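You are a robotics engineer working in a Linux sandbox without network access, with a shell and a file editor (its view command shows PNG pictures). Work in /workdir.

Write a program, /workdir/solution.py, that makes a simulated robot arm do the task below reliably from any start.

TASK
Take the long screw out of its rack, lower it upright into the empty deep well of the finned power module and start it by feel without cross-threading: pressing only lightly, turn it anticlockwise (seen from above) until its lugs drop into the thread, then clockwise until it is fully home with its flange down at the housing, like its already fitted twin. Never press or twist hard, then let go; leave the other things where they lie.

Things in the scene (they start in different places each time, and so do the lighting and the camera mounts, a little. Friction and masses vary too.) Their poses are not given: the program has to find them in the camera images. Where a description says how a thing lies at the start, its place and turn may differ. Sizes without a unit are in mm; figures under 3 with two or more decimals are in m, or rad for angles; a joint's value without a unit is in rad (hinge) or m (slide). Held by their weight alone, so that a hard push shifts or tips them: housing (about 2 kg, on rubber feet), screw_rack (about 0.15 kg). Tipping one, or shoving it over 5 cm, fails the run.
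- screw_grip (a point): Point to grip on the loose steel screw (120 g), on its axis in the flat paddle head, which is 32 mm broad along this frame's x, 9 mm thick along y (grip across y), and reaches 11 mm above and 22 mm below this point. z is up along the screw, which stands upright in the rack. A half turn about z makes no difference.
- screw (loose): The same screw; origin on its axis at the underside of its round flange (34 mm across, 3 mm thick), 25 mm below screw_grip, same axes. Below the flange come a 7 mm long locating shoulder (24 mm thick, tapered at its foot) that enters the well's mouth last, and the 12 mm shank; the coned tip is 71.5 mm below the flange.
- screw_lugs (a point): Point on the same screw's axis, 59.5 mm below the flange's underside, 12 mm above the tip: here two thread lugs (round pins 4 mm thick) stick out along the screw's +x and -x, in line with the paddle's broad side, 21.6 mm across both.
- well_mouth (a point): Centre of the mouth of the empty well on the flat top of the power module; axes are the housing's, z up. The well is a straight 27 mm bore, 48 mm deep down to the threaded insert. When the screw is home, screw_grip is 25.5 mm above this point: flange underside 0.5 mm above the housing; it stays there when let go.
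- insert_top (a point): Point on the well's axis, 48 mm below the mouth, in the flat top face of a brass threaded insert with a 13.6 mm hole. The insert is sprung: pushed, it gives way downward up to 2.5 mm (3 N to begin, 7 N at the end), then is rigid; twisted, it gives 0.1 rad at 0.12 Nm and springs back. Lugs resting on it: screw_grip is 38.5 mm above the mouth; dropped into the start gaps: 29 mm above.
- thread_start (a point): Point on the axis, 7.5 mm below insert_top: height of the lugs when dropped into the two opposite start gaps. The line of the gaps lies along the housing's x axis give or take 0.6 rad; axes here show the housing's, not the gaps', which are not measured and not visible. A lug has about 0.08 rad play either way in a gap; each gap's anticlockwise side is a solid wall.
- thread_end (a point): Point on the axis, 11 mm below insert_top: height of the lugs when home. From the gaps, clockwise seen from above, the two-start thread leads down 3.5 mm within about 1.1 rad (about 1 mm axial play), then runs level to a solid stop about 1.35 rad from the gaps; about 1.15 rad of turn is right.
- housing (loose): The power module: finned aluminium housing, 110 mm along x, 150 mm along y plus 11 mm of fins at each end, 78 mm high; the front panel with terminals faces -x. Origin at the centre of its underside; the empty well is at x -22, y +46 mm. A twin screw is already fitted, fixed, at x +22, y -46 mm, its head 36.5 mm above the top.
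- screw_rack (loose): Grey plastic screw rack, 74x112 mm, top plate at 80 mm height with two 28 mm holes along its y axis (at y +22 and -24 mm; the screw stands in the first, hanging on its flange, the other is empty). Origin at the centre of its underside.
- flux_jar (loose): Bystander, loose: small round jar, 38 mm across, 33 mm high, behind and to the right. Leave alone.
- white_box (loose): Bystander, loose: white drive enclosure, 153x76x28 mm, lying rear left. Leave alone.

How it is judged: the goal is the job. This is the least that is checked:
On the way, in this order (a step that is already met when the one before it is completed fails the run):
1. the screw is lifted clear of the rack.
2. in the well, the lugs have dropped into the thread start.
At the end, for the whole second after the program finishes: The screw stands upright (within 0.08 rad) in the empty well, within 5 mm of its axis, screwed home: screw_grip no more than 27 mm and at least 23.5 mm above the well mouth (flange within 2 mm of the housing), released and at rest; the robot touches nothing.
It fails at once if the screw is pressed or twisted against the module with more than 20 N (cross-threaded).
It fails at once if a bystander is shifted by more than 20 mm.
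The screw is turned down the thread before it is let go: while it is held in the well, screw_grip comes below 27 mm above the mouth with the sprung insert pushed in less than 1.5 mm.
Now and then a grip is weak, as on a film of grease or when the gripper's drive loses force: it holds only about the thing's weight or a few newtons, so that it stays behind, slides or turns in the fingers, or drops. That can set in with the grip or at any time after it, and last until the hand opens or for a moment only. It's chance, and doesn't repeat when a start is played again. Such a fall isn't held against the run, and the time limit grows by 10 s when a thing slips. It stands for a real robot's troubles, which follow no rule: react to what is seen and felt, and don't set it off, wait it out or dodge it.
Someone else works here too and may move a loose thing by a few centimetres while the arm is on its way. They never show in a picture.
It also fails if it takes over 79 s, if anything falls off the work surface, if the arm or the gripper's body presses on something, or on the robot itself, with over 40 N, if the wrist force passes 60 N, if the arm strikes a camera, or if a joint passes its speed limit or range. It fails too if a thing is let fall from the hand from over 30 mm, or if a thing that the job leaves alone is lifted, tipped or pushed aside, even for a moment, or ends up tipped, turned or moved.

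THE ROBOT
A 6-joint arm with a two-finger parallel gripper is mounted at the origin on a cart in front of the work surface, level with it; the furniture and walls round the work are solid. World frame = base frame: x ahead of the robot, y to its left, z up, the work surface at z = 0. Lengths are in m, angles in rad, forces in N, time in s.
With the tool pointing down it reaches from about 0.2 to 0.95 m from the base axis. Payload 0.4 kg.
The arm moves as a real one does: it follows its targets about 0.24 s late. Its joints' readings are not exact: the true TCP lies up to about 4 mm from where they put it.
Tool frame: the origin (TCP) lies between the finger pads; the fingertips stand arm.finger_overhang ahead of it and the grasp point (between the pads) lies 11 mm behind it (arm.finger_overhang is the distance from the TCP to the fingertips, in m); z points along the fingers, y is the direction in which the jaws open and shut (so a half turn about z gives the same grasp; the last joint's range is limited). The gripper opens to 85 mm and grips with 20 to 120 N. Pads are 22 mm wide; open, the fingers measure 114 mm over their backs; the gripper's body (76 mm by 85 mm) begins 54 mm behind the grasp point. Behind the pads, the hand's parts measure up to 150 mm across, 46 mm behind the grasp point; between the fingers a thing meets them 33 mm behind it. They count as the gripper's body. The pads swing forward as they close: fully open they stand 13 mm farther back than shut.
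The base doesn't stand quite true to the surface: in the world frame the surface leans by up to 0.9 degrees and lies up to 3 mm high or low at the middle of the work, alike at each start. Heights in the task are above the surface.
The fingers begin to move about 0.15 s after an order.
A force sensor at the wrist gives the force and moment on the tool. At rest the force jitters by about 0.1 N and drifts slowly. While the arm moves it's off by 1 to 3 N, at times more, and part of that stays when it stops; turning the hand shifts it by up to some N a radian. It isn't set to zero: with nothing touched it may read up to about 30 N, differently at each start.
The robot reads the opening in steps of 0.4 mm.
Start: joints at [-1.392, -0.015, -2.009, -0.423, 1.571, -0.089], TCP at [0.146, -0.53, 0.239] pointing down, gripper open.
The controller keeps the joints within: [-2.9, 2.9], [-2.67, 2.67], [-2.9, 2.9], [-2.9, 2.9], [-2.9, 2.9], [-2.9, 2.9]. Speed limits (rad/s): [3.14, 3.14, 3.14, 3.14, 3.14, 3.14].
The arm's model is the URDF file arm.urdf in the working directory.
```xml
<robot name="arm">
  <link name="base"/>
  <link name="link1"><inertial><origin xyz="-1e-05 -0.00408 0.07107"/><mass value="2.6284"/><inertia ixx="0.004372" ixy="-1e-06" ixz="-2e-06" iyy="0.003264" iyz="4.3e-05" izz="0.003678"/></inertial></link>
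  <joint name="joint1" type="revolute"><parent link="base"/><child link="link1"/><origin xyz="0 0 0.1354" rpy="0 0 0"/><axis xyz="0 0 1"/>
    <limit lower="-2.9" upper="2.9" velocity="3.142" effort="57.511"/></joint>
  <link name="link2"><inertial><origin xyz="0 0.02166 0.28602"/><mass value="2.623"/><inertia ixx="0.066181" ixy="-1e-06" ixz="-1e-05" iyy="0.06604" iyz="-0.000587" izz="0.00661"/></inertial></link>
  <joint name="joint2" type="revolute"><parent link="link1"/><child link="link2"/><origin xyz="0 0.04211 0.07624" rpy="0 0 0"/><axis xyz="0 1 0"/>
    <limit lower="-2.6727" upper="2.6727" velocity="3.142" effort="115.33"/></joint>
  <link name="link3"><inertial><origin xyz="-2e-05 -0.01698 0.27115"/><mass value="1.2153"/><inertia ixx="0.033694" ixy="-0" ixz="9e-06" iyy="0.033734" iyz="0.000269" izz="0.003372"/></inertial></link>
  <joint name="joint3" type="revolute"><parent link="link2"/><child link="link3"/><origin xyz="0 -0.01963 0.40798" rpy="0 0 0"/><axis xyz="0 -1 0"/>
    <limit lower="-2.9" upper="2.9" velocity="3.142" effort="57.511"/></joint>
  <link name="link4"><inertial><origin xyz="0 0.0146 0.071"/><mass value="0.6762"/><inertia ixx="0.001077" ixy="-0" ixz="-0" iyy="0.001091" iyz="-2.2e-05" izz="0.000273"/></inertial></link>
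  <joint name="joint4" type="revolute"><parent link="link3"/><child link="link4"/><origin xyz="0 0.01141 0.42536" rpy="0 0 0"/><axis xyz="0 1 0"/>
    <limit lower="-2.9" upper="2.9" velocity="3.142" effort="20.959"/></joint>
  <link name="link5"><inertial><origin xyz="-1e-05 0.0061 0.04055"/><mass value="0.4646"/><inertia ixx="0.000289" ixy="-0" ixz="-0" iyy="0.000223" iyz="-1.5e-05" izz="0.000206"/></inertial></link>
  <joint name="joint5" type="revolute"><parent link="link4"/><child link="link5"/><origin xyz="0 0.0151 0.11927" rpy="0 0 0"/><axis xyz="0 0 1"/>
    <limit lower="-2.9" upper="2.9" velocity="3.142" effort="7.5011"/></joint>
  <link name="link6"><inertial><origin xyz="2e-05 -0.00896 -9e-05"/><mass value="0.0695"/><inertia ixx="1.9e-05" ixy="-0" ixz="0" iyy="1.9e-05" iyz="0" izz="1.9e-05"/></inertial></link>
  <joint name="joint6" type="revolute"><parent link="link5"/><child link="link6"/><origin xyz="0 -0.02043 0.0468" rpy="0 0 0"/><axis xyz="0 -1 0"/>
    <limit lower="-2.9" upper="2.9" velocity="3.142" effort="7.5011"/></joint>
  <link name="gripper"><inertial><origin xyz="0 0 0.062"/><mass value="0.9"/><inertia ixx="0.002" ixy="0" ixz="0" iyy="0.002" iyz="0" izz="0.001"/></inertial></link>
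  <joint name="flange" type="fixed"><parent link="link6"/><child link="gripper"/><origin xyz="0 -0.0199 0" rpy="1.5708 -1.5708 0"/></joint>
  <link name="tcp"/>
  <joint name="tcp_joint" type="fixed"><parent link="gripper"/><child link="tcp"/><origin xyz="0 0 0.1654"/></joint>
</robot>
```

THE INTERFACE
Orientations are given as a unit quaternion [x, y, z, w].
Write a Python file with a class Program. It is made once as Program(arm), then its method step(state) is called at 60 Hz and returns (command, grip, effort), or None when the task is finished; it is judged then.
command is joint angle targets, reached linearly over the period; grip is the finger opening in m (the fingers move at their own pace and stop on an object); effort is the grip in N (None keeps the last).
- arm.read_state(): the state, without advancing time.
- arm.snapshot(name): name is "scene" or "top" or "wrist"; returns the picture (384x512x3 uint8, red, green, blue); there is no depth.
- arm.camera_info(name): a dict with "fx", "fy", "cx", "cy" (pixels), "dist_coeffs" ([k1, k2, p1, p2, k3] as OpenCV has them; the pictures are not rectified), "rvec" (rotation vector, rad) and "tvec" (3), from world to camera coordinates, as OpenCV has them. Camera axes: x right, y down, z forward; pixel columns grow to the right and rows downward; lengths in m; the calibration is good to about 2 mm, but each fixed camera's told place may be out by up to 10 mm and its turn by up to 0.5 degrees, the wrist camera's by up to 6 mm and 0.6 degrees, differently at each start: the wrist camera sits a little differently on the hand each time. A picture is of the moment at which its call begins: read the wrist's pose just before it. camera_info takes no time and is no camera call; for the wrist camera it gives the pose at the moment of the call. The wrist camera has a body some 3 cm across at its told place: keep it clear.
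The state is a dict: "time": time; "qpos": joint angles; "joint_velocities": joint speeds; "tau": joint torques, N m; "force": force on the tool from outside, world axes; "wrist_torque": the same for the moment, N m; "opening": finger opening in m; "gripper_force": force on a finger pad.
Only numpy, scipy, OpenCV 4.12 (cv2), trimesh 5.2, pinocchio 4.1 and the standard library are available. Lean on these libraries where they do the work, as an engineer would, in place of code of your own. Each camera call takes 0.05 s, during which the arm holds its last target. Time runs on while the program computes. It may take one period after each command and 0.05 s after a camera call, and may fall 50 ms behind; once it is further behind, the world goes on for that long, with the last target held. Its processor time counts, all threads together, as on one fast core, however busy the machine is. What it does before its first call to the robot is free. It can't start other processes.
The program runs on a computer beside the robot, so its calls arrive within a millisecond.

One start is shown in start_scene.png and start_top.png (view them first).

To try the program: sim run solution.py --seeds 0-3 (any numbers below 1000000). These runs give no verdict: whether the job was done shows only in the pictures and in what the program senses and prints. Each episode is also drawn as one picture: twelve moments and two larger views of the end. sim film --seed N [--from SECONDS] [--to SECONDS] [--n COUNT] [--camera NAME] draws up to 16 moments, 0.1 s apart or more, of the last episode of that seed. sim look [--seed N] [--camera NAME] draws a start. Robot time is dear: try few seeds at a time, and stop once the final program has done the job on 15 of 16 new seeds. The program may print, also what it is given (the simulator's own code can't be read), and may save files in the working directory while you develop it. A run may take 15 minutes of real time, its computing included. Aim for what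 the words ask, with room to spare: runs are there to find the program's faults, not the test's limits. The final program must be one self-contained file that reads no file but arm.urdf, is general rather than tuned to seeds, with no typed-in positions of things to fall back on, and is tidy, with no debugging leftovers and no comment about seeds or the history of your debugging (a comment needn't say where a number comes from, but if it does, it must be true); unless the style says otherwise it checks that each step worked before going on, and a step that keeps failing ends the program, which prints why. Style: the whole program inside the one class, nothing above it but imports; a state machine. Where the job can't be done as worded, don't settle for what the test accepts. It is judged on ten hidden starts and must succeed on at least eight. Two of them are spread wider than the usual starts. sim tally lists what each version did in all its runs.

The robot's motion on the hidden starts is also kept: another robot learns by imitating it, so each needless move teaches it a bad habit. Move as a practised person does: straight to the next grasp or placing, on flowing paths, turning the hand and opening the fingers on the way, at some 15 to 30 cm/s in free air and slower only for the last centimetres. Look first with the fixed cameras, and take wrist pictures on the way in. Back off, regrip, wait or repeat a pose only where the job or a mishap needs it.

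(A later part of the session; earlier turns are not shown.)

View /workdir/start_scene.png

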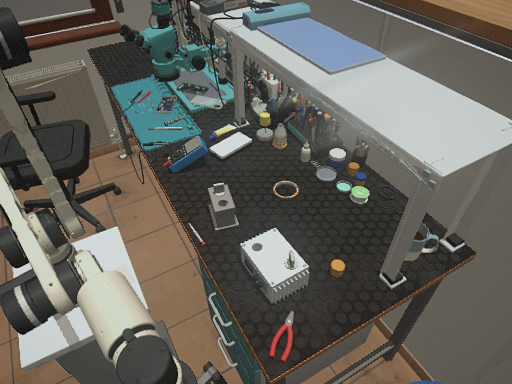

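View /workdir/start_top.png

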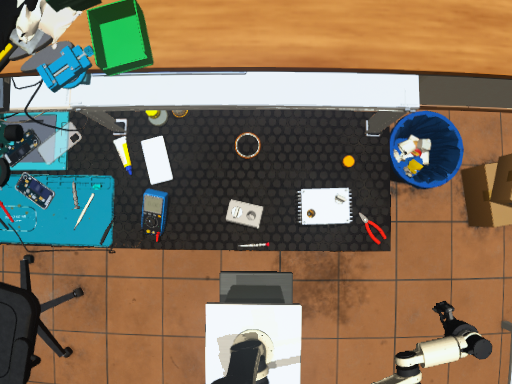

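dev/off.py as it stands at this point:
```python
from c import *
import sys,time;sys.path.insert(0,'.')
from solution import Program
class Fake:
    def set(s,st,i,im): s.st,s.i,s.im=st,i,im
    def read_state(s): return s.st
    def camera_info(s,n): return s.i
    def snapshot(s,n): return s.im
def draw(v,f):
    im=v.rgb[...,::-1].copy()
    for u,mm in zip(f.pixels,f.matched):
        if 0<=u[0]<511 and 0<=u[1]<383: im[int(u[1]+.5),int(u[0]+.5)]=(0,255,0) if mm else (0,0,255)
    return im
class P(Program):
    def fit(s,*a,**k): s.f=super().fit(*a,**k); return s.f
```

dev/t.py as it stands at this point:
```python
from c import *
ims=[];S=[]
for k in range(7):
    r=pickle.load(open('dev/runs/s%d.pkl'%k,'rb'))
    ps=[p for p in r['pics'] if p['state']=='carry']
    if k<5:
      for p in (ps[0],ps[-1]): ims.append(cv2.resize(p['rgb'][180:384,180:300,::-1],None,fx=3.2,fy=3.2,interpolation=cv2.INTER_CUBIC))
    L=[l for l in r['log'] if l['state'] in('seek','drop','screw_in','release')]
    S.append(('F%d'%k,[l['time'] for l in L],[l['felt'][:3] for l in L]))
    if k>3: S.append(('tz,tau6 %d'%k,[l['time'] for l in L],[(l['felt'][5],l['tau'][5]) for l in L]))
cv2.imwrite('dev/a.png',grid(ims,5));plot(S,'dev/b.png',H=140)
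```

```bash
cd /workdir; cp solution.py dev/v1.py; cat > dev/head.py <<'E'
from collections import Counter, deque
from types import SimpleNamespace

import cv2
import numpy as np
import pinocchio as pin


class Program:
    """Takes the screw from its rack and screws it into the power module by feel.

    A state machine. Each state is a generator method that yields once per control period and
    returns the name of the next state, or None to end the program:

        survey > approach > grasp > lift > carry > lower > sink > seek > sink > screw_in > release

    put_back, regrip, back_out and lost are entered only after a mishap.

    A hand pose is (x, y, z, yaw, pitch), pitch being the lean from straight down about the jaws'
    axis. A part's pose is (x, y, z, yaw) of the mouth of the hole that takes the screw.
    """

    DT = 1 / 60
    TRIES = 4

    # The screw, measured from the underside of its flange.
    TIP = 0.0715
    FLANGE_TOP = 0.003
    WEIGHT = 1.2

    # Height of the flange above the well's mouth, and the turns that the thread needs.
    ON_INSERT = 0.0135
    IN_GAPS = 0.004
    HOME = 0.0005
    SEEK_SPAN = 0.9
    RAMP_TURN = 1.1
    HOME_TURN = 1.17

    # The hand.
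    OPEN = 0.045
    AJAR = 0.022
    EFFORT = 60.0
    GRIP_HEIGHT = 0.0145    # TCP above the flange's underside
    CAMERA_REACH = 0.085

    # Light forces (N) and twist (Nm).
    TOUCH = 2.5
    PRESS = 4.2
    TWIST = 0.06

    # Free travel: the screw's tip clears the twin screw, and the wrist camera the shelf.
    TRAVEL_Z = 0.218
    SHELF_X = 0.69
    UNDER_SHELF_Z = 0.185

    def __init__(self, arm):
        self.arm = arm
        self.model = pin.buildModelFromUrdf("arm.urdf")
        self.data = self.model.createData()
        self.tcp = self.model.getFrameId("tcp")
        self.rack = self.rack_model()
        self.housing = self.housing_model()
        self.finger_edges = self.finger_model()
        self.screw_edges = self.screw_model()

        self.mount = None           # hand-to-camera transform of the wrist camera
        self.last_picture = -np.inf
        self.source = self.rack     # the part in which the screw stands
        self.held = None            # the screw in the hand: x, z and tilt of its flange
        self.slipped = False
        self.gap_yaw = None
        self.failures = Counter()

        self.loads = deque(maxlen=60)
        self.zero = np.zeros(4)
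        self.sense(arm.read_state())
        self.q = self.now["qpos"].copy()
        self.target = self.at.copy()
        self.velocity = np.zeros(5)
        self.grip = 0.085
        self.enter("survey")

    def step(self, state):
        self.sense(state)
        while True:
            try:
                next(self.running)
            except StopIteration as end:
                if end.value is None:
                    return None
                self.enter(end.value)
            else:
                self.q = self.inverse(self.target)
                return self.q, self.grip, self.EFFORT

    def enter(self, state):
        self.state, self.entered = state, self.time
        self.running = getattr(self, state)()

    def elapsed(self):
        return self.time - self.entered

    def retry(self, reason, state):
        """The state in which to try again, or None if this keeps going wrong."""
        self.failures[reason] += 1
        if self.failures[reason] >= self.TRIES:
            return self.give_up(f"{reason}, {self.TRIES} times")
        print(f"{self.time:.1f} s: {reason}; trying again")
        return state

    def give_up(self, reason):
        print(f"{self.time:.1f} s: giving up in {self.state}: {reason}")

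    # ---------------------------------------------------------------- states

    def survey(self):
        """Calibrate the wrist camera on the open fingers; find the parts with the top camera."""
        calibrated = self.calibrate_mount(self.picture("wrist"))
        yield
        if not calibrated:
            return self.retry("the wrist camera does not show the fingers", "survey")
        if not self.find_parts(self.picture("top")):
            return self.retry("the top camera does not show both rack and housing", "survey")
        return "approach"

    def approach(self):
        """Come down round the paddle, following it in the wrist pictures on the way."""
        part = self.source
        seat = 0 if part is self.rack else self.ON_INSERT
        part.seen, votes, misses = -np.inf, 0, 0
        bearing = self.bearing(part.pose)
        yaw = self.nearest(part.pose[3], bearing) if self.held is None else self.target[3]
        self.grip = self.OPEN
        while self.elapsed() < 12:
            grasp_z = part.pose[2] + seat + self.GRIP_HEIGHT
            clear_z = grasp_z + 0.04
            view = self.watch(part) if self.at[2] > clear_z - 0.008 else None
            if view:
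                scores = self.paddle_scores(view, part.pose + [0, 0, seat, 0])
                votes = 0.7 * votes + scores
                misses = misses + 1 if scores.max() < 0.2 else 0
                yaw = self.nearest(part.pose[3] + np.pi * votes.argmax() / len(votes), (yaw + bearing) / 2)
            if misses >= 5:
                return self.retry(f"no screw stands in the {part.name}", "lost")

            goal = np.r_[part.pose[:2], grasp_z, yaw, 0]
            off = self.sideways(goal)
            if misses or self.time - part.seen > 1.5:
                goal[2] = self.TRAVEL_Z
            elif off > 0.004:
                goal[2] = min(clear_z + 0.8 * off, self.TRAVEL_Z)
            elif self.near(goal, 0.003):
                return "grasp"
            if off > 0.008 and self.target[2] < clear_z - 0.005:
                goal = np.r_[self.target[:2], goal[2], self.target[3:]]
            if self.at[2] < clear_z and self.jolt() > 8:
                self.halt(0.01)
                yield from self.wait(0.5)
                return self.retry("the fingers bumped into something", "approach")
            self.steer(goal, 0.28, np.clip(4 * (self.target[2] - grasp_z), 0.05, 0.16))
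            yield
        return self.give_up(f"the wrist camera does not show the {part.name}")

    def grasp(self):
        """Close on the paddle and check the grip."""
        yield from self.close()
        if self.now["opening"] < 0.004:
            return self.retry("the fingers closed on nothing", "lost")
        if self.now["opening"] > 0.012:
            return self.retry("the paddle lies askew in the fingers", "lost")
        self.held = np.array([0, self.GRIP_HEIGHT, 0])
        return "lift" if self.source is self.rack else "regrip"

    def lift(self):
        """Draw the screw straight up out of the rack."""
        goal = np.r_[self.target[:2], self.TRAVEL_Z, self.target[3:]]
        while self.height(self.target, self.rack) < self.TIP + 0.01:
            if self.grip_lost():
                return self.retry("the screw stayed behind", "lost")
            if self.slipped:
                return self.retry("the grip is weak", "put_back")
            self.steer(goal, 0.1, 0.16)
            yield
        return "carry"

    def carry(self):
        """Bring the tip over the well, following the housing and the held screw in the pictures."""
        housing = self.housing
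        housing.seen = -np.inf
        yaw = self.nearest(housing.pose[3] - self.SEEK_SPAN, self.bearing(housing.pose) - 0.35)
        while self.elapsed() < 12:
            if self.grip_lost():
                return self.retry("the screw fell from the hand", "lost")
            self.watch(housing, holding=True)
            yaw = self.nearest(housing.pose[3] - self.SEEK_SPAN, yaw)
            goal = self.hand_for(housing, self.TIP + 0.004, yaw)
            off = self.sideways(goal)
            sighted = self.time - housing.seen < 0.7
            if sighted and off < 0.001 and self.target[2] < goal[2] + 0.01 and self.sideways(goal, self.at) < 0.008:
                return "lower"
            travel = self.TRAVEL_Z - self.GRIP_HEIGHT - self.TIP - housing.height
            goal[2] += min(0.8 * off, travel) if sighted else travel
            self.steer(goal, 0.25, 0.12)
            yield
        return self.give_up("the wrist camera does not show the housing")

    def lower(self):
        """Lower the screw down the bore, slowing as its tip nears the insert."""
        housing, yaw = self.housing, self.target[3]
        while self.height(self.at) > self.ON_INSERT + 0.016:
            if self.grip_lost():
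                return self.retry("the screw fell from the hand", "lost")
            if self.jolt() > 5:
                self.halt(0.004)
                return self.retry("the screw struck the housing", "back_out")
            if self.height(self.at) > self.TIP - 0.02:
                self.watch(housing, holding=True)
            goal = self.hand_for(housing, self.ON_INSERT, yaw)
            if self.sideways(goal) > 0.003 and self.height(self.at) > self.TIP - 0.02:
                return self.retry("the well is no longer under the screw", "back_out")
            speed = np.clip(2.5 * (self.height(self.target) - 0.020), 0.012, 0.06)
            self.steer(goal, 0.05, 0.012 if self.slipped else speed)
            yield
        self.tare(20)
        return "sink"

    def sink(self):
        """Go down until the lugs bear, and tell from the depth what they bear on."""
        self.velocity[:] = 0
        while True:
            height, ahead = self.height(self.at), self.height(self.target)
            press = self.felt(4)[2]
            if self.grip_lost():
                return self.retry("the screw fell from the hand", "lost")
            if press > self.TOUCH and height < self.ON_INSERT + 0.005:
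                break
            if ahead < self.HOME - 0.006:
                return self.retry("nothing bears the screw", "regrip")
            if self.elapsed() > 7 or press > 12:
                self.halt(0.002)
                return self.retry("the shank does not enter the insert", "back_out")
            free = ahead > self.ON_INSERT + 0.003 or self.IN_GAPS + 0.002 < ahead < self.ON_INSERT - 0.002
            speed = 0.009 if free and not self.slipped else 0.004
            self.target[2] -= speed * np.clip(2 - press / 2, -1, 1) * self.DT
            self.comply()
            yield
        if self.slipped:
            self.halt()
            return self.retry("the screw slipped in the fingers", "regrip")
        if height < (self.ON_INSERT + self.IN_GAPS) / 2:
            self.halt()
            return "screw_in"
        return "seek"

    def seek(self):
        """Press lightly and turn anticlockwise until the sprung insert stops pushing back."""
        while self.elapsed() < 0.4:
            self.target[2] += 0.0006 * (self.felt(4)[2] - self.PRESS) * self.DT
            self.comply()
            yield
        pressed = self.felt(8)[2]
        recent = deque([pressed] * 20, maxlen=60)
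        end = self.nearest(self.housing.pose[3], self.target[3] + 0.3) + self.SEEK_SPAN
        while self.target[3] < end:
            if self.grip_lost() or self.slipped:
                self.halt()
                return self.retry("the screw slipped in the fingers", "regrip")
            press = self.felt(4)[2]
            recent.append(press)
            if press < np.percentile(recent, 75) - max(0.6 * pressed, 2.0):
                self.target[3] = min(self.target[3], self.at[3] + 0.085)
                return "sink"
            if self.elapsed() > 0.9 and self.twist() > self.TWIST:
                self.target[3] = self.at[3] - 0.08
                return self.retry("the screw resists turning anticlockwise", "sink")
            self.target[3] += 0.4 * self.DT
            self.comply()
            yield
        return self.retry("the lugs did not drop into the thread", "back_out")

    def screw_in(self):
        """Turn clockwise and follow the thread down until the flange is home."""
        if self.gap_yaw is None:
            self.gap_yaw = self.target[3]
            self.housing.pose[2] += self.height(self.at) - (self.IN_GAPS - 0.0003)
        home_yaw = self.gap_yaw - self.HOME_TURN
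        lead = (self.IN_GAPS - self.HOME) / self.RAMP_TURN
        while self.at[3] > home_yaw + 0.02:
            if self.grip_lost() or self.slipped:
                self.halt()
                return self.retry("the screw slipped in the fingers", "regrip")
            if self.elapsed() > 6 or self.elapsed() > 0.5 and self.twist() > self.TWIST:
                self.target[3] = self.at[3] + 0.06
                if self.gap_yaw - self.at[3] > self.RAMP_TURN - 0.1:
                    break
                yield from self.wait(0.4)
                return self.retry("the screw binds in the thread", "sink")
            turn = np.clip(self.target[3] - home_yaw, 0, 0.45 * self.DT)
            self.target[3] -= turn
            if self.gap_yaw - self.target[3] < self.RAMP_TURN:
                self.target[2] -= lead * turn
            press = self.felt(4)[2]
            self.target[2] += 0.0005 * (press - np.clip(press, 0.8, self.TOUCH)) * self.DT
            self.comply()
            yield
        if self.height(self.at) > self.HOME + 0.0012:
            return self.retry("the flange is not down at the housing", "regrip")
        return "release"

    def release(self):
        """Let go and draw the hand up clear of the paddle."""
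        if not (yield from self.open(0.03)):
            return self.give_up("the fingers do not open")
        goal = self.target + [0, 0, 0.05, 0, 0]
        while not self.near(goal, 0.005):
            self.steer(goal, 0.1, 0.16)
            yield
        print(f"{self.time:.1f} s: the screw is home")

    # ---------------------------------------------------------------- states after a mishap

    def put_back(self):
        """Hang the screw on the rack again, to grip it afresh."""
        self.halt()
        goal = np.r_[self.target[:2], self.rack.pose[2] + self.GRIP_HEIGHT, self.target[3:]]
        while not self.near(goal, 0.002):
            if self.grip_lost():
                return "lost"
            if self.elapsed() > 0.5 and self.jolt() > 4:
                self.halt()
                break
            self.steer(goal, 0.05, 0.03)
            yield
        yield from self.open(self.AJAR)
        while not self.near(goal, 0.002):
            self.steer(goal, 0.05, 0.05)
            yield
        return "grasp"

    def regrip(self):
        """Let the screw stand in the well, feel for its flange with the fingertips and grip again."""
        yield from self.open(self.AJAR)
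        goal = self.target.copy()
        if abs(self.held[2]) + abs(self.held[1] - self.GRIP_HEIGHT) > 0:
            goal = np.r_[self.housing.pose[:3] + [0, 0, self.ON_INSERT + self.GRIP_HEIGHT + 0.002], goal[3], 0]
        self.held = np.array([0, self.GRIP_HEIGHT, 0])
        while not self.near(goal, 0.001) or self.elapsed() < 0.6:
            self.steer(goal, 0.05, 0.04)
            yield
        self.tare(15)
        while self.felt(4)[2] < 1.5:
            if self.height(self.at) < self.HOME - 0.008:
                return self.retry("no screw stands in the housing", "lost")
            self.target[2] -= 0.006 * self.DT
            yield
        self.target[2] = self.at[2] + self.GRIP_HEIGHT - self.FLANGE_TOP - self.arm.finger_overhang
        self.zero[2] -= self.WEIGHT
        yield from self.wait(0.25)
        yield from self.close()
        if not 0.004 < self.now["opening"] < 0.012:
            return self.retry("the fingers missed the paddle", "lost")
        return "sink"

    def back_out(self):
        """Draw the screw up out of the well, to aim again."""
        self.gap_yaw = None
        goal = self.target.copy()
        goal[2] += max(self.TIP + 0.02 - self.height(goal), 0)
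        while self.target[2] < goal[2] - 0.008:
            if self.grip_lost():
                return self.retry("the screw stayed behind", "lost")
            if self.height(self.at) < self.ON_INSERT and self.felt(4)[2] < -6:
                self.halt()
                return self.retry("the lugs hold in the thread", "sink")
            self.steer(goal, 0.05, 0.008 if self.height(self.at) < self.ON_INSERT else 0.08)
            yield
        return "carry"

    def lost(self):
        """The hand is empty: go for the screw where it stands."""
        yield from self.open(self.OPEN)
        for part in (self.rack, self.housing):
            if np.linalg.norm(self.at[:2] - part.pose[:2]) < 0.015:
                self.source = part
                return "approach"
        return self.give_up("the screw has fallen and does not stand in rack or well")

    # ---------------------------------------------------------------- gripper

    def wait(self, seconds):
        end = self.time + seconds
        while self.time < end:
            yield

    def open(self, width):
        self.grip, end = width, self.time + 1.5
        while self.now["opening"] < width - 0.002 and self.time < end:
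            yield
        return self.time < end

    def close(self):
        self.grip, end, steady = 0.0, self.time + 1.0, 0
        self.velocity[:] = 0
        while steady < 4 and self.time < end:
            yield
            steady = steady + 1 if self.now["gripper_force"] > self.EFFORT / 2 and self.now["opening"] < 0.012 else 0
        self.slipped = False

    def grip_lost(self):
        """True when the fingers have closed on nothing. Also notes when their force gives way."""
        self.slipped |= self.now["gripper_force"] < self.EFFORT / 2
        return self.now["opening"] < 0.004

    # ---------------------------------------------------------------- feeling

    def sense(self, state):
        self.now, self.time = state, state["time"]
        hand = self.hand_pose(state["qpos"])
        self.at = np.r_[hand[:3, 3], np.arctan2(hand[0, 1], -hand[1, 1]), np.arctan2(hand[2, 0], -hand[2, 2])]
        self.loads.append(np.r_[state["force"], state["tau"][5]])

    def felt(self, count):
        """Force on the tool and torque of the last joint since the tare, over the last readings."""
        return np.mean(list(self.loads)[-count:], axis=0) - self.zero

    def tare(self, count):
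        self.zero += self.felt(count)

    def jolt(self):
        """How far the force has just left its recent level."""
        return np.linalg.norm((self.felt(3) + self.zero - np.median(self.loads, axis=0))[:3])

    def twist(self):
        """Resistance to a steady turn, from the last joint: the wrist's moment drifts as it turns."""
        torques = np.abs(np.array(self.loads)[-45:, 3])
        return torques[-4:].mean() - np.percentile(torques[:-12], 60)

    def comply(self):
        """Give way to sideways force, so that the insert centres the screw."""
        force = self.felt(4)[:2]
        size = np.linalg.norm(force)
        if size > 1.0:
            self.target[:2] += force / size * min(size - 1.0, 8) * 0.0004 * self.DT

    # ---------------------------------------------------------------- moving

    def hand_pose(self, q):
        pin.framesForwardKinematics(self.model, self.data, q)
        return self.data.oMf[self.tcp].homogeneous.copy()

    @staticmethod
    def attitude(yaw, pitch):
        return pin.rpy.rpyToMatrix(np.pi, -pitch, yaw)

    def inverse(self, pose):
        q, wanted = self.q.copy(), self.attitude(*pose[3:])
        for _ in range(2):
            hand = self.hand_pose(q)
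            error = np.r_[pose[:3] - hand[:3, 3], pin.log3(wanted @ hand[:3, :3].T)]
            jacobian = pin.computeFrameJacobian(self.model, self.data, q, self.tcp, pin.LOCAL_WORLD_ALIGNED)
            q += np.linalg.solve(jacobian, error)
        return q

    def steer(self, goal, speed, climb):
        """Move the target one period toward the goal, with limited speed and acceleration."""
        goal = goal.copy()
        limit = self.SHELF_X - self.CAMERA_REACH * max(np.cos(self.target[3]), 0.3)
        if max(goal[2], self.target[2]) > self.UNDER_SHELF_Z + 0.001 and self.target[2] > self.UNDER_SHELF_Z - 0.002:
            goal[0] = min(goal[0], limit)
        if self.target[0] > limit + 0.005:
            goal[2] = min(goal[2], self.UNDER_SHELF_Z)
        for axes, top, brake in ((slice(0, 2), speed, 0.5), (slice(2, 3), climb, 0.5), (slice(3, 5), 1.3, 4.0)):
            way = goal[axes] - self.target[axes]
            distance = np.linalg.norm(way) + 1e-9
            change = way / distance * min(top, np.sqrt(2 * brake * distance), 12 * distance) - self.velocity[axes]
            self.velocity[axes] += change * min(1, 1.6 * brake * self.DT / (np.linalg.norm(change) + 1e-9))
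        self.target += self.velocity * self.DT

    def halt(self, rise=0.0):
        """Stop where the lagging arm is now, not where its target has got to."""
        self.velocity[:] = 0
        self.target[2], self.target[3] = self.at[2] + rise, self.at[3]

    def near(self, goal, distance):
        return np.linalg.norm((self.at - goal) * [1, 1, 1, 0.03, 0.08]) < distance

    def sideways(self, goal, pose=None):
        """How far a pose (the target by default) is from the goal in all but height."""
        return np.linalg.norm(((self.target if pose is None else pose) - goal) * [1, 1, 0, 0.03, 0.08])

    def hand_for(self, part, height, yaw):
        """The hand pose that holds the screw upright with its flange at a height above a hole."""
        x, z, tilt = self.held
        return np.r_[part.pose[:3] + [0, 0, height] - self.attitude(yaw, -tilt) @ [x, 0, z], yaw, -tilt]

    def height(self, pose, part=None):
        """Height of the held screw's flange above a hole (the well by default) for a hand pose."""
        return pose[2] + self.attitude(*pose[3:])[2] @ [self.held[0], 0, self.held[1]] - (part or self.housing).pose[2]

    @staticmethod
    def bearing(pose):
        """The hand's yaw over a place with the last joint at mid-range."""
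        return np.arctan2(pose[1], pose[0]) - 0.1

    @staticmethod
    def nearest(yaw, reference):
        """The yaw, give or take half turns, that is nearest to the reference."""
        return reference + (yaw - reference + np.pi / 2) % np.pi - np.pi / 2

E
cat > dev/tail.py <<'E'
    # ---------------------------------------------------------------- edge models
    # One row per edge point: position, direction, and whether its left side is the brighter.

    @staticmethod
    def line(start, end, count, signed=True):
        start, end = np.array(start, float), np.array(end, float)
        points = start + (np.arange(count)[:, None] + 0.5) / count * (end - start)
        return np.c_[points, np.tile((end - start) / np.linalg.norm(end - start), (count, 1)), np.full(count, signed)]

    @staticmethod
    def arc(centre, radius, count, signed=True, span=(0, 2 * np.pi)):
        angle = span[0] + (np.arange(count) + 0.5) / count * (span[1] - span[0])
        radial = np.c_[np.cos(angle), np.sin(angle), 0 * angle]
        return np.c_[centre + radius * radial, np.cross([0, 0, np.sign(span[1] - span[0])], radial),
                     np.full(count, signed)]

    def rectangle(self, centre, size, spacing):
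        corners = centre + np.array([[1, 1, 0], [-1, 1, 0], [-1, -1, 0], [1, -1, 0]]) * np.r_[size, 0] / 2
        return np.vstack([self.line(a, b, int(np.linalg.norm(b - a) / spacing))
                          for a, b in zip(corners, np.roll(corners, -1, 0))])

    def rack_model(self):
        """Top plate, foot, empty hole and the screw's flange."""
        centre, size = np.array([0, -0.022, 0]), np.array([0.060, 0.104])
        edges = np.vstack([self.rectangle(centre, size, 0.004),
                           self.rectangle(centre - [0, 0, 0.078], (0.074, 0.112), 0.006),
                           self.arc([0, -0.046, 0], 0.014, 16, signed=False),
                           self.arc([0, 0, self.FLANGE_TOP], 0.017, 24)])
        return SimpleNamespace(name="rack", edges=edges, centre=centre, size=size, height=0.080,
                               pose=None, seen=-np.inf)

    def housing_model(self):
        """Top face and the chamfer round the well's mouth."""
        centre, size = np.array([0.022, -0.046, 0]), np.array([0.110, 0.150])
        edges = np.vstack([self.rectangle(centre, size, 0.004), self.arc([0, 0, 0], 0.015, 24, span=(2 * np.pi, 0))])
        return SimpleNamespace(name="housing", edges=edges, centre=centre, size=size, height=0.078,
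                               pose=None, seen=-np.inf)

    def finger_model(self):
        """The grey strip beside each open pad, and the pad's far edge; sizes fitted to pictures."""
        x, inner, outer, pad, tip = 0.011, 0.0441, 0.04925, 0.0428, -0.0088
        lines = (((x, inner, tip - 0.002), (x, inner, tip - 0.031), 16, True),
                 ((x, outer, tip - 0.031), (x, outer, tip - 0.011), 12, True),
                 ((x, outer - 0.001, tip), (x, inner + 0.0005, tip), 6, False),
                 ((-x, pad, tip - 0.018), (-x, pad, tip - 0.004), 8, True))
        return np.vstack([self.line(*(np.array([start, end]) * [1, side, 1])[::side], count, signed)
                          for side in (1, -1) for start, end, count, signed in lines])

    def screw_model(self):
        """The outline of the held screw as the wrist camera sees it, with z toward the tip."""
        return np.vstack([self.arc([0, 0, -0.001], 0.0168, 14, False, (0.4, 1.4)),
                          self.arc([0, 0, -0.001], 0.0168, 14, False, (-1.4, -0.4)),
                          self.line([0, 0.006, 0.035], [0, 0.006, 0.060], 5, False),
                          self.line([0, -0.006, 0.035], [0, -0.006, 0.060], 5, False),
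                          self.arc([0, 0, 0.064], 0.006, 4, False, (0.5, 1.2)),
                          self.arc([0, 0, 0.064], 0.006, 4, False, (-1.2, -0.5)),
                          self.line([0.0108, -0.001, 0.061], [0.0108, 0.001, 0.061], 4, False),
                          self.line([-0.0152, -0.003, -0.0352], [-0.0152, 0.003, -0.0352], 6, False)])

    # ---------------------------------------------------------------- pictures

    @staticmethod
    def transform(shift, turn=(0, 0, 0)):
        return pin.SE3(pin.exp3(np.array(turn, float)), np.array(shift, float)).homogeneous

    def frame(self, pose):
        return self.transform(pose[:3], (0, 0, pose[3]))

    def picture(self, name):
        hand = self.hand_pose(self.arm.read_state()["qpos"])
        lens = self.arm.camera_info(name)
        rgb = self.arm.snapshot(name)
        self.last_picture = self.time
        if name == "wrist" and self.mount is not None:
            world = self.mount @ np.linalg.inv(hand)
        else:
            world = self.transform(lens["tvec"], lens["rvec"])
        grey = cv2.GaussianBlur(cv2.transform(rgb.astype(np.float32), np.full((1, 3), 1 / 3)), (0, 0), 0.7)
        return SimpleNamespace(rgb=rgb, grey=grey, lens=lens, world=world, hand=hand)

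    @staticmethod
    def project(lens, to_camera, points):
        """Pixels of points. Takes stacks of transforms; these lenses distort by k1 only."""
        local = points @ to_camera[..., :3, :3].swapaxes(-1, -2) + to_camera[..., None, :3, 3]
        flat = local[..., :2] / local[..., 2:]
        flat = flat * (1 + lens["dist_coeffs"][0] * (flat ** 2).sum(-1, keepdims=True))
        return flat * [lens["fx"], lens["fy"]] + [lens["cx"], lens["cy"]]

    def project_edges(self, view, to_camera, edges):
        """Pixels of edge points, and the unit normals to their left."""
        pixels = self.project(view.lens, to_camera, edges[:, :3])
        along = self.project(view.lens, to_camera, edges[:, :3] + 1e-4 * edges[:, 3:6]) - pixels
        return pixels, along[..., ::-1] * [1, -1] / np.linalg.norm(along, axis=-1, keepdims=True)

    @staticmethod
    def in_picture(pixels):
        return ((pixels > 3) & (pixels < [508, 380])).all(-1)

    @staticmethod
    def sample(image, pixels):
        return cv2.remap(image, pixels.astype(np.float32), None, cv2.INTER_LINEAR, borderValue=np.nan)

    @staticmethod
    def slopes(grey, softness):
        """Brightness gradients, evened out so that edges in shadow count as much as lit ones."""
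        level = np.log(grey + 10)
        slope = np.nan_to_num(np.dstack([cv2.Sobel(level, -1, 1, 0), cv2.Sobel(level, -1, 0, 1)]) / 8)
        return slope / (np.hypot(slope[..., :1], slope[..., 1:]) + np.float32(softness))

    def plan_view(self, view, image, xs, ys, height):
        """The image laid out on a level plane."""
        grid = np.stack([*np.meshgrid(xs, ys), np.full((len(ys), len(xs)), height)], axis=-1)
        return self.sample(image, self.project(view.lens, view.world, grid))

    def find_edges(self, view, pixels, normals, signed, reach):
        """Offset and strength of the likeliest brightness step along each normal."""
        offsets = np.arange(-reach - 1, reach + 1.01, 0.5)
        profile = self.sample(view.grey, pixels[:, None] + offsets[:, None] * normals[:, None])
        rise = np.nan_to_num(profile[:, 2:] - profile[:, :-2])
        rise = np.where(signed[:, None] > 0, rise, abs(rise))
        offsets, before, here, after = offsets[2:-2], rise[:, :-2], rise[:, 1:-1], rise[:, 2:]
        contrast = here.clip(0) / (np.nan_to_num(profile[:, 2:-2]) + 15)
        strength = ((here > before) & (here >= after) & (contrast > 0.02)) * contrast / (contrast + 0.06)
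        best = np.arange(len(pixels)), (strength * np.exp(-0.5 * (offsets / reach) ** 2)).argmax(1)
        curve = np.minimum(before[best] - 2 * here[best] + after[best], -1e-6)
        found = offsets[best[1]] + 0.25 * (before[best] - after[best]) / curve
        return np.where(strength[best] > 0, found, 0), strength[best]

    def fit(self, view, edges, place, start, spread, reaches):
        """Fit a model to the picture; place(parameters) is its transform to the camera."""
        parameters, prior = np.array(start, float), np.array(spread) ** -2.0
        nudges = np.eye(len(prior)) * 1e-5
        for reach in reaches:
            pixels, normals = self.project_edges(view, place(parameters), edges)
            found, strength = self.find_edges(view, pixels, normals, edges[:, 6], reach)
            nudged = self.project(view.lens, np.array([place(parameters + nudge) for nudge in nudges]), edges[:, :3])
            jacobian = ((nudged - pixels) * normals).sum(-1).T / 1e-5
            change = np.zeros(len(prior))
            for _ in range(4):
                weight = strength / (1 + ((found - jacobian @ change) / (0.3 * reach)) ** 2) ** 2
                information = jacobian.T @ (jacobian * weight[:, None]) + np.diag(prior)
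                change = np.linalg.solve(information, jacobian.T @ (weight * found) - prior * (parameters - start))
            parameters += change
        matched = (strength > 0) & (abs(found - jacobian @ change) < 1)
        return SimpleNamespace(parameters=parameters, share=matched.sum() / max(self.in_picture(pixels).sum(), 1),
                               doubt=np.sqrt(np.diag(np.linalg.inv(information))))

    # ---------------------------------------------------------------- seeing

    def calibrate_mount(self, view):
        """Find how the wrist camera really sits on the hand, from the fully open fingers."""
        told = view.world @ view.hand
        across, down = cv2.split(self.slopes(view.grey, 0.05))
        candidates = []
        for depth in np.arange(-0.0075, 0.008, 0.0015):
            pixels, normals = self.project_edges(view, self.transform((0, 0, depth)) @ told, self.finger_edges)
            score = 0
            for pixel, normal, signed in zip(pixels, normals, self.finger_edges[:, 6]):
                rise = (cv2.getRectSubPix(across, (61, 61), pixel) * normal[0]
                        + cv2.getRectSubPix(down, (61, 61), pixel) * normal[1])
                score = score + (rise if signed else abs(rise))
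            _, peak, _, where = cv2.minMaxLoc(score)
            candidates.append((peak, *(np.array(where) - 30) * 0.13 / view.lens["fx"], depth))

        def place(error):
            return self.transform(error[:3], error[3:]) @ told

        fit = self.fit(view, self.finger_edges, place, np.r_[max(candidates)[1:], 0, 0, 0], [0.01] * 6, (6, 4, 3, 2, 2))
        if fit.share > 0.7:
            self.mount = place(fit.parameters)
        return fit.share > 0.7

    def find_parts(self, view):
        """Find housing and rack as pale rectangles on the dark mat, ruling out the white box."""
        cell = 0.004
        xs, ys = np.arange(0.28, 0.75, cell), np.arange(-0.48, 0.50, cell)
        plan = np.nan_to_num(self.plan_view(view, view.rgb.astype(np.float32), xs, ys, self.housing.height))
        level = plan.min(2)
        pale = np.clip((level - 1.3 * np.median(level) - 10) / 25, 0, 1) * (level > 0.72 * plan.max(2))
        grid, window = np.meshgrid(xs, ys), np.meshgrid(*[np.arange(-28, 29) * cell] * 2)

        def outside(x, y, yaw, size):
            c, s = np.cos(yaw), np.sin(yaw)
            return np.maximum(abs(c * x + s * y) - size[0] / 2, abs(c * y - s * x) - size[1] / 2)

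        def brightness(pose):
            patch = np.linspace(-0.012, 0.012, 9)
            return self.plan_view(view, view.grey, pose[0] + patch, pose[1] + patch, pose[2]).mean()

        for part, size in ((self.housing, (0.110, 0.160)), (None, (0.073, 0.147)), (self.rack, (0.068, 0.108))):
            candidates = []
            for yaw in np.linspace(-np.pi / 2, np.pi / 2, 24, endpoint=False):
                distance = outside(*window, yaw, size)
                inside, rim = distance < 0, (distance > 0) & (distance < 0.012)
                kernel = (inside / inside.sum() - 0.5 * rim / rim.sum()).astype(np.float32)
                _, peak, _, (i, j) = cv2.minMaxLoc(cv2.filter2D(pale, -1, kernel, borderType=cv2.BORDER_CONSTANT))
                candidates.append((peak, xs[i], ys[j], yaw))
            peak, x, y, yaw = max(candidates)
            pale[outside(grid[0] - x, grid[1] - y, yaw, size) < cell] = 0
            if part:
                if peak < 0.4:
                    return False
                # Either end could be meant: the well is the darker place, the racked screw the brighter.
                ends = [np.r_[self.frame((x, y, part.height, turn))[:3] @ np.r_[-part.centre, 1], turn]
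                        for turn in (yaw, yaw + np.pi)]
                part.pose = (max if part is self.rack else min)(ends, key=brightness)
        return True

    def visible_edges(self, view, part, pose):
        """A part's edges without those that its own top hides."""
        eye = np.linalg.inv(view.world @ self.frame(pose))[:3, 3]
        points = part.edges[:, :3]
        crossing = points + (eye - points) * (points[:, 2:] / (points[:, 2:] - eye[2]))
        covered = (abs(crossing - part.centre)[:, :2] < part.size / 2 + 0.003).all(1)
        return part.edges[(points[:, 2] >= 0) | ~covered]

    def search(self, view, part):
        """The pose, within 7 cm of the last known, at which a part's outline matches best."""
        cell, shift, half = 0.002, 34, 48
        edges = self.visible_edges(view, part, part.pose)
        edges = edges[edges[:, 6] > 0]
        middle = (self.frame(part.pose) @ np.r_[part.centre, 1])[:2]
        xs, ys = middle[:, None] + np.arange(-shift - half, shift + half + 1) * cell
        layers = [(layer, self.slopes(self.plan_view(view, view.grey, xs, ys, part.pose[2] + layer[0, 2]), 0.05))
                  for layer in (edges[edges[:, 2] >= 0], edges[edges[:, 2] < 0]) if len(layer)]
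        candidates = []
        for yaw in part.pose[3] + np.linspace(-0.36, 0.36, 13):
            turn = self.frame((0, 0, 0, yaw))[:2, :2]
            score = 0
            for layer, slope in layers:
                template = np.zeros((2 * half + 1, 2 * half + 1, 2), np.float32)
                i, j = np.rint((layer[:, :2] - part.centre[:2]) @ turn.T / cell + half).astype(int).T
                template[j, i] = np.c_[-layer[:, 4], layer[:, 3]] @ turn.T
                score = score + cv2.matchTemplate(slope, template, cv2.TM_CCORR)
            _, peak, _, where = cv2.minMaxLoc(score)
            candidates.append((peak, *(middle + (np.array(where) - shift) * cell - turn @ part.centre[:2]), yaw))
        _, x, y, yaw = max(candidates)
        return np.array([x, y, part.pose[2], yaw])

    def locate(self, view, part):
        """Update a part's pose from a wrist picture, if that shows it well."""
        pose = self.search(view, part)
        start = view.world @ self.frame(pose)
        fit = self.fit(view, self.visible_edges(view, part, pose), lambda d: start @ self.transform(d[:3], d[3:]),
                       np.zeros(6), [0.01, 0.01, 0.004, 0.006, 0.006, 0.1], (7, 5, 3, 2))
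        if fit.share < 0.55 or fit.doubt[:2].max() > 0.0006:
            return False
        part.pose = np.r_[self.frame(pose)[:3] @ np.r_[fit.parameters[:3], 1], pose[3] + fit.parameters[5]]
        part.seen = self.time
        return True

    def watch(self, part, holding=False):
        """Take a wrist picture if one is due and useful; return it if it shows the part."""
        if self.time - self.last_picture < 0.3:
            return None
        to_camera = self.mount @ np.linalg.inv(self.hand_pose(self.now["qpos"])) @ self.frame(part.pose)
        in_view = self.in_picture(self.project(self.arm.camera_info("wrist"), to_camera, part.edges[:, :3])).mean() > 0.6
        if not in_view and not (holding and self.slipped):
            return None
        view = self.picture("wrist")
        if holding:
            self.check_held(view)
        return view if in_view and self.locate(view, part) else None

    def agreement(self, slope, pixels, normals):
        """How well the brightness changes across an outline and not along it, point by point."""
        found = np.nan_to_num(self.sample(slope, pixels))
        return (abs((found * normals).sum(-1))
                - abs(found[..., 0] * normals[..., 1] - found[..., 1] * normals[..., 0]))

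    def paddle_scores(self, view, seat):
        """How well the outline of a standing screw's paddle matches, for yaws over a half turn."""
        slope = self.slopes(view.grey, 0.03)
        box = np.array([(x, y, z) for x in (-1, 1) for y in (-1, 1) for z in (0, 1)])
        rounded = np.vstack([box * size + [0, 0, self.FLANGE_TOP]
                             for size in ((0.016, 0.002, 0.030), (0.0135, 0.0045, 0.030), (0.013, 0.002, 0.033))])
        shares = (np.arange(8)[:, None, None] + 0.5) / 8
        scores = []
        for yaw in np.linspace(0, np.pi, 36, endpoint=False):
            pixels = self.project(view.lens, view.world @ self.frame(seat + [0, 0, 0, yaw]), rounded)
            hull = cv2.convexHull(pixels.astype(np.float32))[:, 0]
            sides = np.roll(hull, -1, 0) - hull
            matches = self.agreement(slope, hull + shares * sides, sides[:, ::-1] * [1, -1])
            scores.append(matches.mean(0).sum() / np.linalg.norm(sides, axis=1).sum())
        return np.array(scores)

    def check_held(self, view):
        """See whether the screw has slid or swung in the fingers, and if so note how it sits now."""
        def place(held):
            return self.mount @ self.transform((held[0], 0, held[1]), (0, held[2], 0))

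        slope = self.slopes(view.grey, 0.04)

        def refine(start):
            fit = self.fit(view, self.screw_edges, place, start, [0.002, 0.003, 0.03], (3, 2, 2))
            pixels, normals = self.project_edges(view, place(fit.parameters), self.screw_edges)
            return fit.parameters, self.agreement(slope, pixels[None], normals[None]).mean()

        held, score = refine(self.held)
        guesses = np.array([(x, z, tilt) for x in np.arange(-0.006, 0.0061, 0.001)
                            for z in np.arange(0.011, 0.041, 0.002) for tilt in np.arange(-0.2, 0.21, 0.04)])
        places = np.array([place(guess) for guess in guesses])
        scores = self.agreement(slope, *self.project_edges(view, places, self.screw_edges)).mean(1)
        other, other_score = refine(guesses[scores.argmax()])
        self.dbg = held, score, other, other_score
        if other_score > score + 0.1:
            held, score = other, other_score
        moved = (place(held) - place(self.held)) @ [0, 0, self.TIP, 1]
        if score > 0.3 and (np.linalg.norm(moved[:2]) > 0.002 or abs(moved[2]) > 0.004):
            self.held, self.slipped = held, True
E
cat dev/head.py dev/tail.py > solution.py
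cat > dev/t.py <<'E'
from off import *
from types import SimpleNamespace as NS
def view(p): return NS(rgb=p['rgb'],grey=cv2.GaussianBlur(p['rgb'].astype('f4').mean(2),(0,0),.7),lens=p['lens'],world=p['world'],hand=p['hand'])
a=Fake();a.set(D[0]['state'],None,None)
for d in D:
    s=Program(a);a.set(d['state'],d['top_info'],d['top']);v=s.picture('top');ok=s.find_parts(v)
    def br(pose):
        patch=np.linspace(-.012,.012,9);return s.plan_view(v,v.grey,pose[0]+patch,pose[1]+patch,pose[2]).mean()
    print(ok,s.rack.pose,s.housing.pose,[(round(br(p.pose)),round(br((s.frame(p.pose)@np.r_[2*p.centre,1])))) for p in (s.rack,s.housing)])
for k in range(7):
    r=pickle.load(open('dev/runs/s%d.pkl'%k,'rb'));s=Program(a);s.mount=r['mount']
    for p in r['pics']:
        v=view(p)
        if p['state'] in('carry','lower'):
            s.held=np.array([0,.016,0]);s.slipped=False;t=time.time();s.check_held(v);h,sc,o,os_=s.dbg;print(k,p['state'],h*1e3,round(sc,2),o*1e3,round(os_,2),s.slipped,round(time.time()-t,3),'well',s.paddle_scores(v,p['housing']+[0,0,.0135,0]).max().round(2))
        if p['state']=='approach' and p['loc'][1]:
            q=p['loc'][2];e=np.r_[(s.frame(q)@[0,-.046,0,1])[:3],q[3]];sc=s.paddle_scores(v,q);print(k,'paddle',sc.argmax(),sc.max().round(2),'empty',s.paddle_scores(v,e).max().round(2))
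E
python dev/t.py
```

```text
True [ 0.6177  0.1893  0.08   -0.2618] [ 0.4587 -0.1019  0.078  -0.2618] [(138, 98), (119, 184)]
True [ 0.4556  0.0716  0.08   -0.7854] [ 0.5867 -0.1059  0.078  -0.2618] [(163, 90), (122, 181)]
True [0.5251 0.1498 0.08   0.1309] [ 0.5322 -0.0253  0.078   0.1309] [(215, 177), (153, 224)]
True [ 0.5909 -0.2022  0.08   -0.1309] [0.4788 0.0907 0.078  0.2618] [(166, 100), (137, 201)]
True [ 0.5337 -0.0507  0.08   -0.2618] [ 0.3987  0.2301  0.078  -0.2618] [(217, 147), (163, 232)]
True [ 0.5897 -0.1107  0.08   -0.2618] [ 0.4722  0.1405  0.078  -0.1309] [(200, 134), (159, 223)]
True [0.5091 0.1298 0.08   0.1309] [ 0.4187 -0.0459  0.078  -0.2618] [(216, 185), (153, 218)]
True [ 0.4389 -0.0782  0.08   -0.1309] [0.4068 0.1427 0.078  0.2618] [(169, 101), (127, 183)]
True [ 0.416 -0.07   0.08   0.   ] [0.55  0.158 0.078 0.   ] [(217, 191), (146, 217)]
True [0.5091 0.2138 0.08   0.1309] [ 0.5427 -0.1419  0.078  -0.2618] [(179, 100), (171, 212)]
True [ 0.4577  0.0653  0.08   -0.2618] [ 0.538 -0.026  0.078  0.   ] [(213, 152), (147, 201)]
True [ 0.576 -0.118  0.08   0.   ] [ 0.4042  0.1485  0.078  -0.1309] [(205, 149), (145, 236)]
True [0.452 0.214 0.08  0.   ] [ 0.4547 -0.1019  0.078  -0.2618] [(192, 146), (156, 212)]
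True [ 0.4396 -0.1597  0.08    0.3927] [ 0.5482  0.1245  0.078  -0.1309] [(180, 120), (145, 207)]
True [ 0.5349  0.0658  0.08   -0.1309] [ 0.4947 -0.1059  0.078  -0.2618] [(186, 141), (152, 195)]
True [ 0.4756 -0.1677  0.08    0.3927] [0.5202 0.2147 0.078  0.1309] [(194, 121), (129, 187)]
0 paddle 12 0.04 empty 0.14
0 paddle 7 0.34 empty 0.11
0 paddle 7 0.28 empty 0.11
0 paddle 6 0.46 empty 0.08
0 paddle 6 0.49 empty 0.23
0 carry [-0.1366 16.4185 -7.1878] 0.67 [-0.3422 17.3121 19.3997] 0.69 False 0.038 well 0.08
0 carry [-0.2281 16.9813 10.1799] 0.68 [-0.2912 17.0895 11.1264] 0.67 False 0.032 well 0.15
0 carry [-0.2851 16.7056 -3.4513] 0.64 [-0.3916 17.2629 14.7354] 0.64 False 0.031 well 0.13
0 lower [-0.3209 16.5113 -3.9466] 0.5 [-0.4698 16.8454 -0.8823] 0.5 False 0.032 well 0.24
1 paddle 33 0.18 empty 0.16
1 paddle 34 0.38 empty 0.16
1 paddle 33 0.44 empty 0.21
1 paddle 33 0.48 empty 0.08
1 carry [ 0.2271 14.0605  3.6934] 0.59 [-0.1222 15.534  28.4471] 0.64 False 0.03 well 0.02
1 carry [-0.1487 15.2569 26.3972] 0.5 [ 0.5542 13.2832 23.4889] 0.5 False 0.03 well 0.04
1 carry [ 0.0021 14.9158 26.3379] 0.45 [ -1.9988  21.3738 115.6294] 0.48 False 0.031 well 0.09
1 carry [ 0.3024 13.9257 -4.6648] 0.51 [ 0.888  12.3746 -5.0889] 0.52 False 0.031 well 0.14
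1 carry [ 0.2642 13.5889 -3.1726] 0.49 [ 0.8154 12.454  -2.9991] 0.5 False 0.031 well 0.11
1 lower [-0.8316 16.6173  6.6178] 0.32 [ -1.0925  15.6126 -77.4274] 0.36 False 0.032 well 0.2
2 paddle 11 0.05 empty 0.15
2 paddle 35 0.36 empty 0.16
2 paddle 0 0.33 empty 0.18
2 paddle 34 0.48 empty 0.11
2 paddle 34 0.57 empty 0.09
2 carry [-0.9918 17.0298  1.4557] 0.65 [-1.1207 17.2356  2.9793] 0.65 False 0.03 well 0.15
2 carry [-1.0342 17.5511 22.828 ] 0.55 [-1.0632 17.1485  2.3757] 0.6 False 0.031 well 0.14
2 carry [-0.7529 16.7027 -0.9862] 0.61 [-0.9163 16.9338  0.3202] 0.61 False 0.03 well 0.09
2 carry [-1.0579 17.1313  2.6341] 0.67 [-1.1293 17.262   3.7817] 0.67 False 0.03 well 0.14
2 carry [-0.9651 16.8037 -7.8656] 0.6 [-1.0466 16.9262 -7.7819] 0.6 False 0.032 well 0.12
2 lower [-0.5097 16.4453 -0.9556] 0.43 [-0.6262 16.5537 -3.3118] 0.44 False 0.03 well 0.29
3 paddle 34 0.13 empty 0.16
3 paddle 0 0.29 empty 0.19
3 paddle 35 0.38 empty 0.09
3 paddle 35 0.43 empty 0.14
3 carry [-0.4779 17.1085 -4.1646] 0.58 [-0.5476 17.7312 17.4101] 0.61 False 0.033 well 0.06
3 carry [-0.5839 17.4094 -5.4176] 0.64 [-0.6738 18.1078 17.5949] 0.64 False 0.031 well 0.04
3 carry [-0.6704 17.5659  0.2574] 0.55 [-0.8954 17.9886  2.4954] 0.55 False 0.031 well 0.06
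3 carry [-0.146  16.2388 11.9461] 0.55 [-0.2265 16.3485 19.156 ] 0.57 False 0.031 well 0.05
3 carry [-0.2784 16.5542  6.0164] 0.47 [ 0.0162 15.8773 20.0634] 0.5 False 0.031 well 0.08
3 lower [-0.2925 17.0806 -5.7813] 0.37 [-0.3369 17.2222 -2.6852] 0.37 False 0.032 well 0.23
4 paddle 5 0.04 empty 0.12
4 paddle 35 0.44 empty 0.18
4 paddle 35 0.43 empty 0.16
4 paddle 35 0.55 empty 0.09
4 paddle 35 0.45 empty 0.07
4 carry [-0.4038 15.7751  0.4769] 0.56 [-1.2873 18.7132 21.962 ] 0.68 False 0.03 well 0.07
4 carry [-1.089  18.5159 18.5628] 0.6 [-1.8777 19.8609 26.0379] 0.6 False 0.031 well 0.06
4 carry [-0.8002 18.1401 14.1031] 0.6 [-1.2263 19.044  24.368 ] 0.59 False 0.031 well 0.16
4 lower [-0.1067 16.6186 -8.0948] 0.43 [-0.1515 16.8195 -4.1101] 0.44 False 0.031 well 0.24
5 paddle 35 0.21 empty 0.11
5 paddle 35 0.48 empty 0.11
5 paddle 35 0.48 empty 0.21
5 paddle 35 0.55 empty 0.15
5 carry [ 0.0753 16.8716 21.711 ] 0.46 [-0.8941 20.202  46.3594] 0.52 False 0.032 well 0.0
5 carry [  0.1997  15.7359 -15.4623] 0.45 [-0.202  18.3517  6.7399] 0.56 False 0.032 well 0.31
5 carry [-0.2558 16.0533  8.9427] 0.51 [-0.6291 20.8351 -3.4768] 0.55 False 0.032 well 0.21
5 carry [-0.7565 16.458  11.7058] 0.49 [-1.6457 18.0935 -6.7489] 0.47 False 0.031 well 0.13
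5 carry [-0.8866 16.3516 -9.6304] 0.43 [ -0.5502  15.3581 -11.0468] 0.43 False 0.031 well 0.11
5 lower [-0.4906 16.2967 -2.4217] 0.39 [ -0.3893  15.4789 -92.0307] 0.43 False 0.031 well 0.36
6 paddle 23 0.02 empty 0.07
6 paddle 27 0.45 empty 0.24
6 paddle 26 0.49 empty 0.17
6 paddle 26 0.48 empty 0.14
6 paddle 27 0.43 empty 0.16
6 carry [-0.5865 15.7701 21.6486] 0.51 [-1.5264 18.1852 34.4944] 0.57 False 0.032 well 0.13
6 carry [-0.8964 17.3248 -7.2136] 0.45 [-1.6272 18.3916 -0.8647] 0.51 False 0.034 well 0.09
6 carry [ -0.6412  17.2297 -11.1773] 0.48 [-2.1697 20.1525 37.2826] 0.48 False 0.033 well 0.14
6 lower [ 0.211  16.4303 -8.2681] 0.33 [ -2.2504  18.4134 -38.9104] 0.41 False 0.033 well 0.26
```

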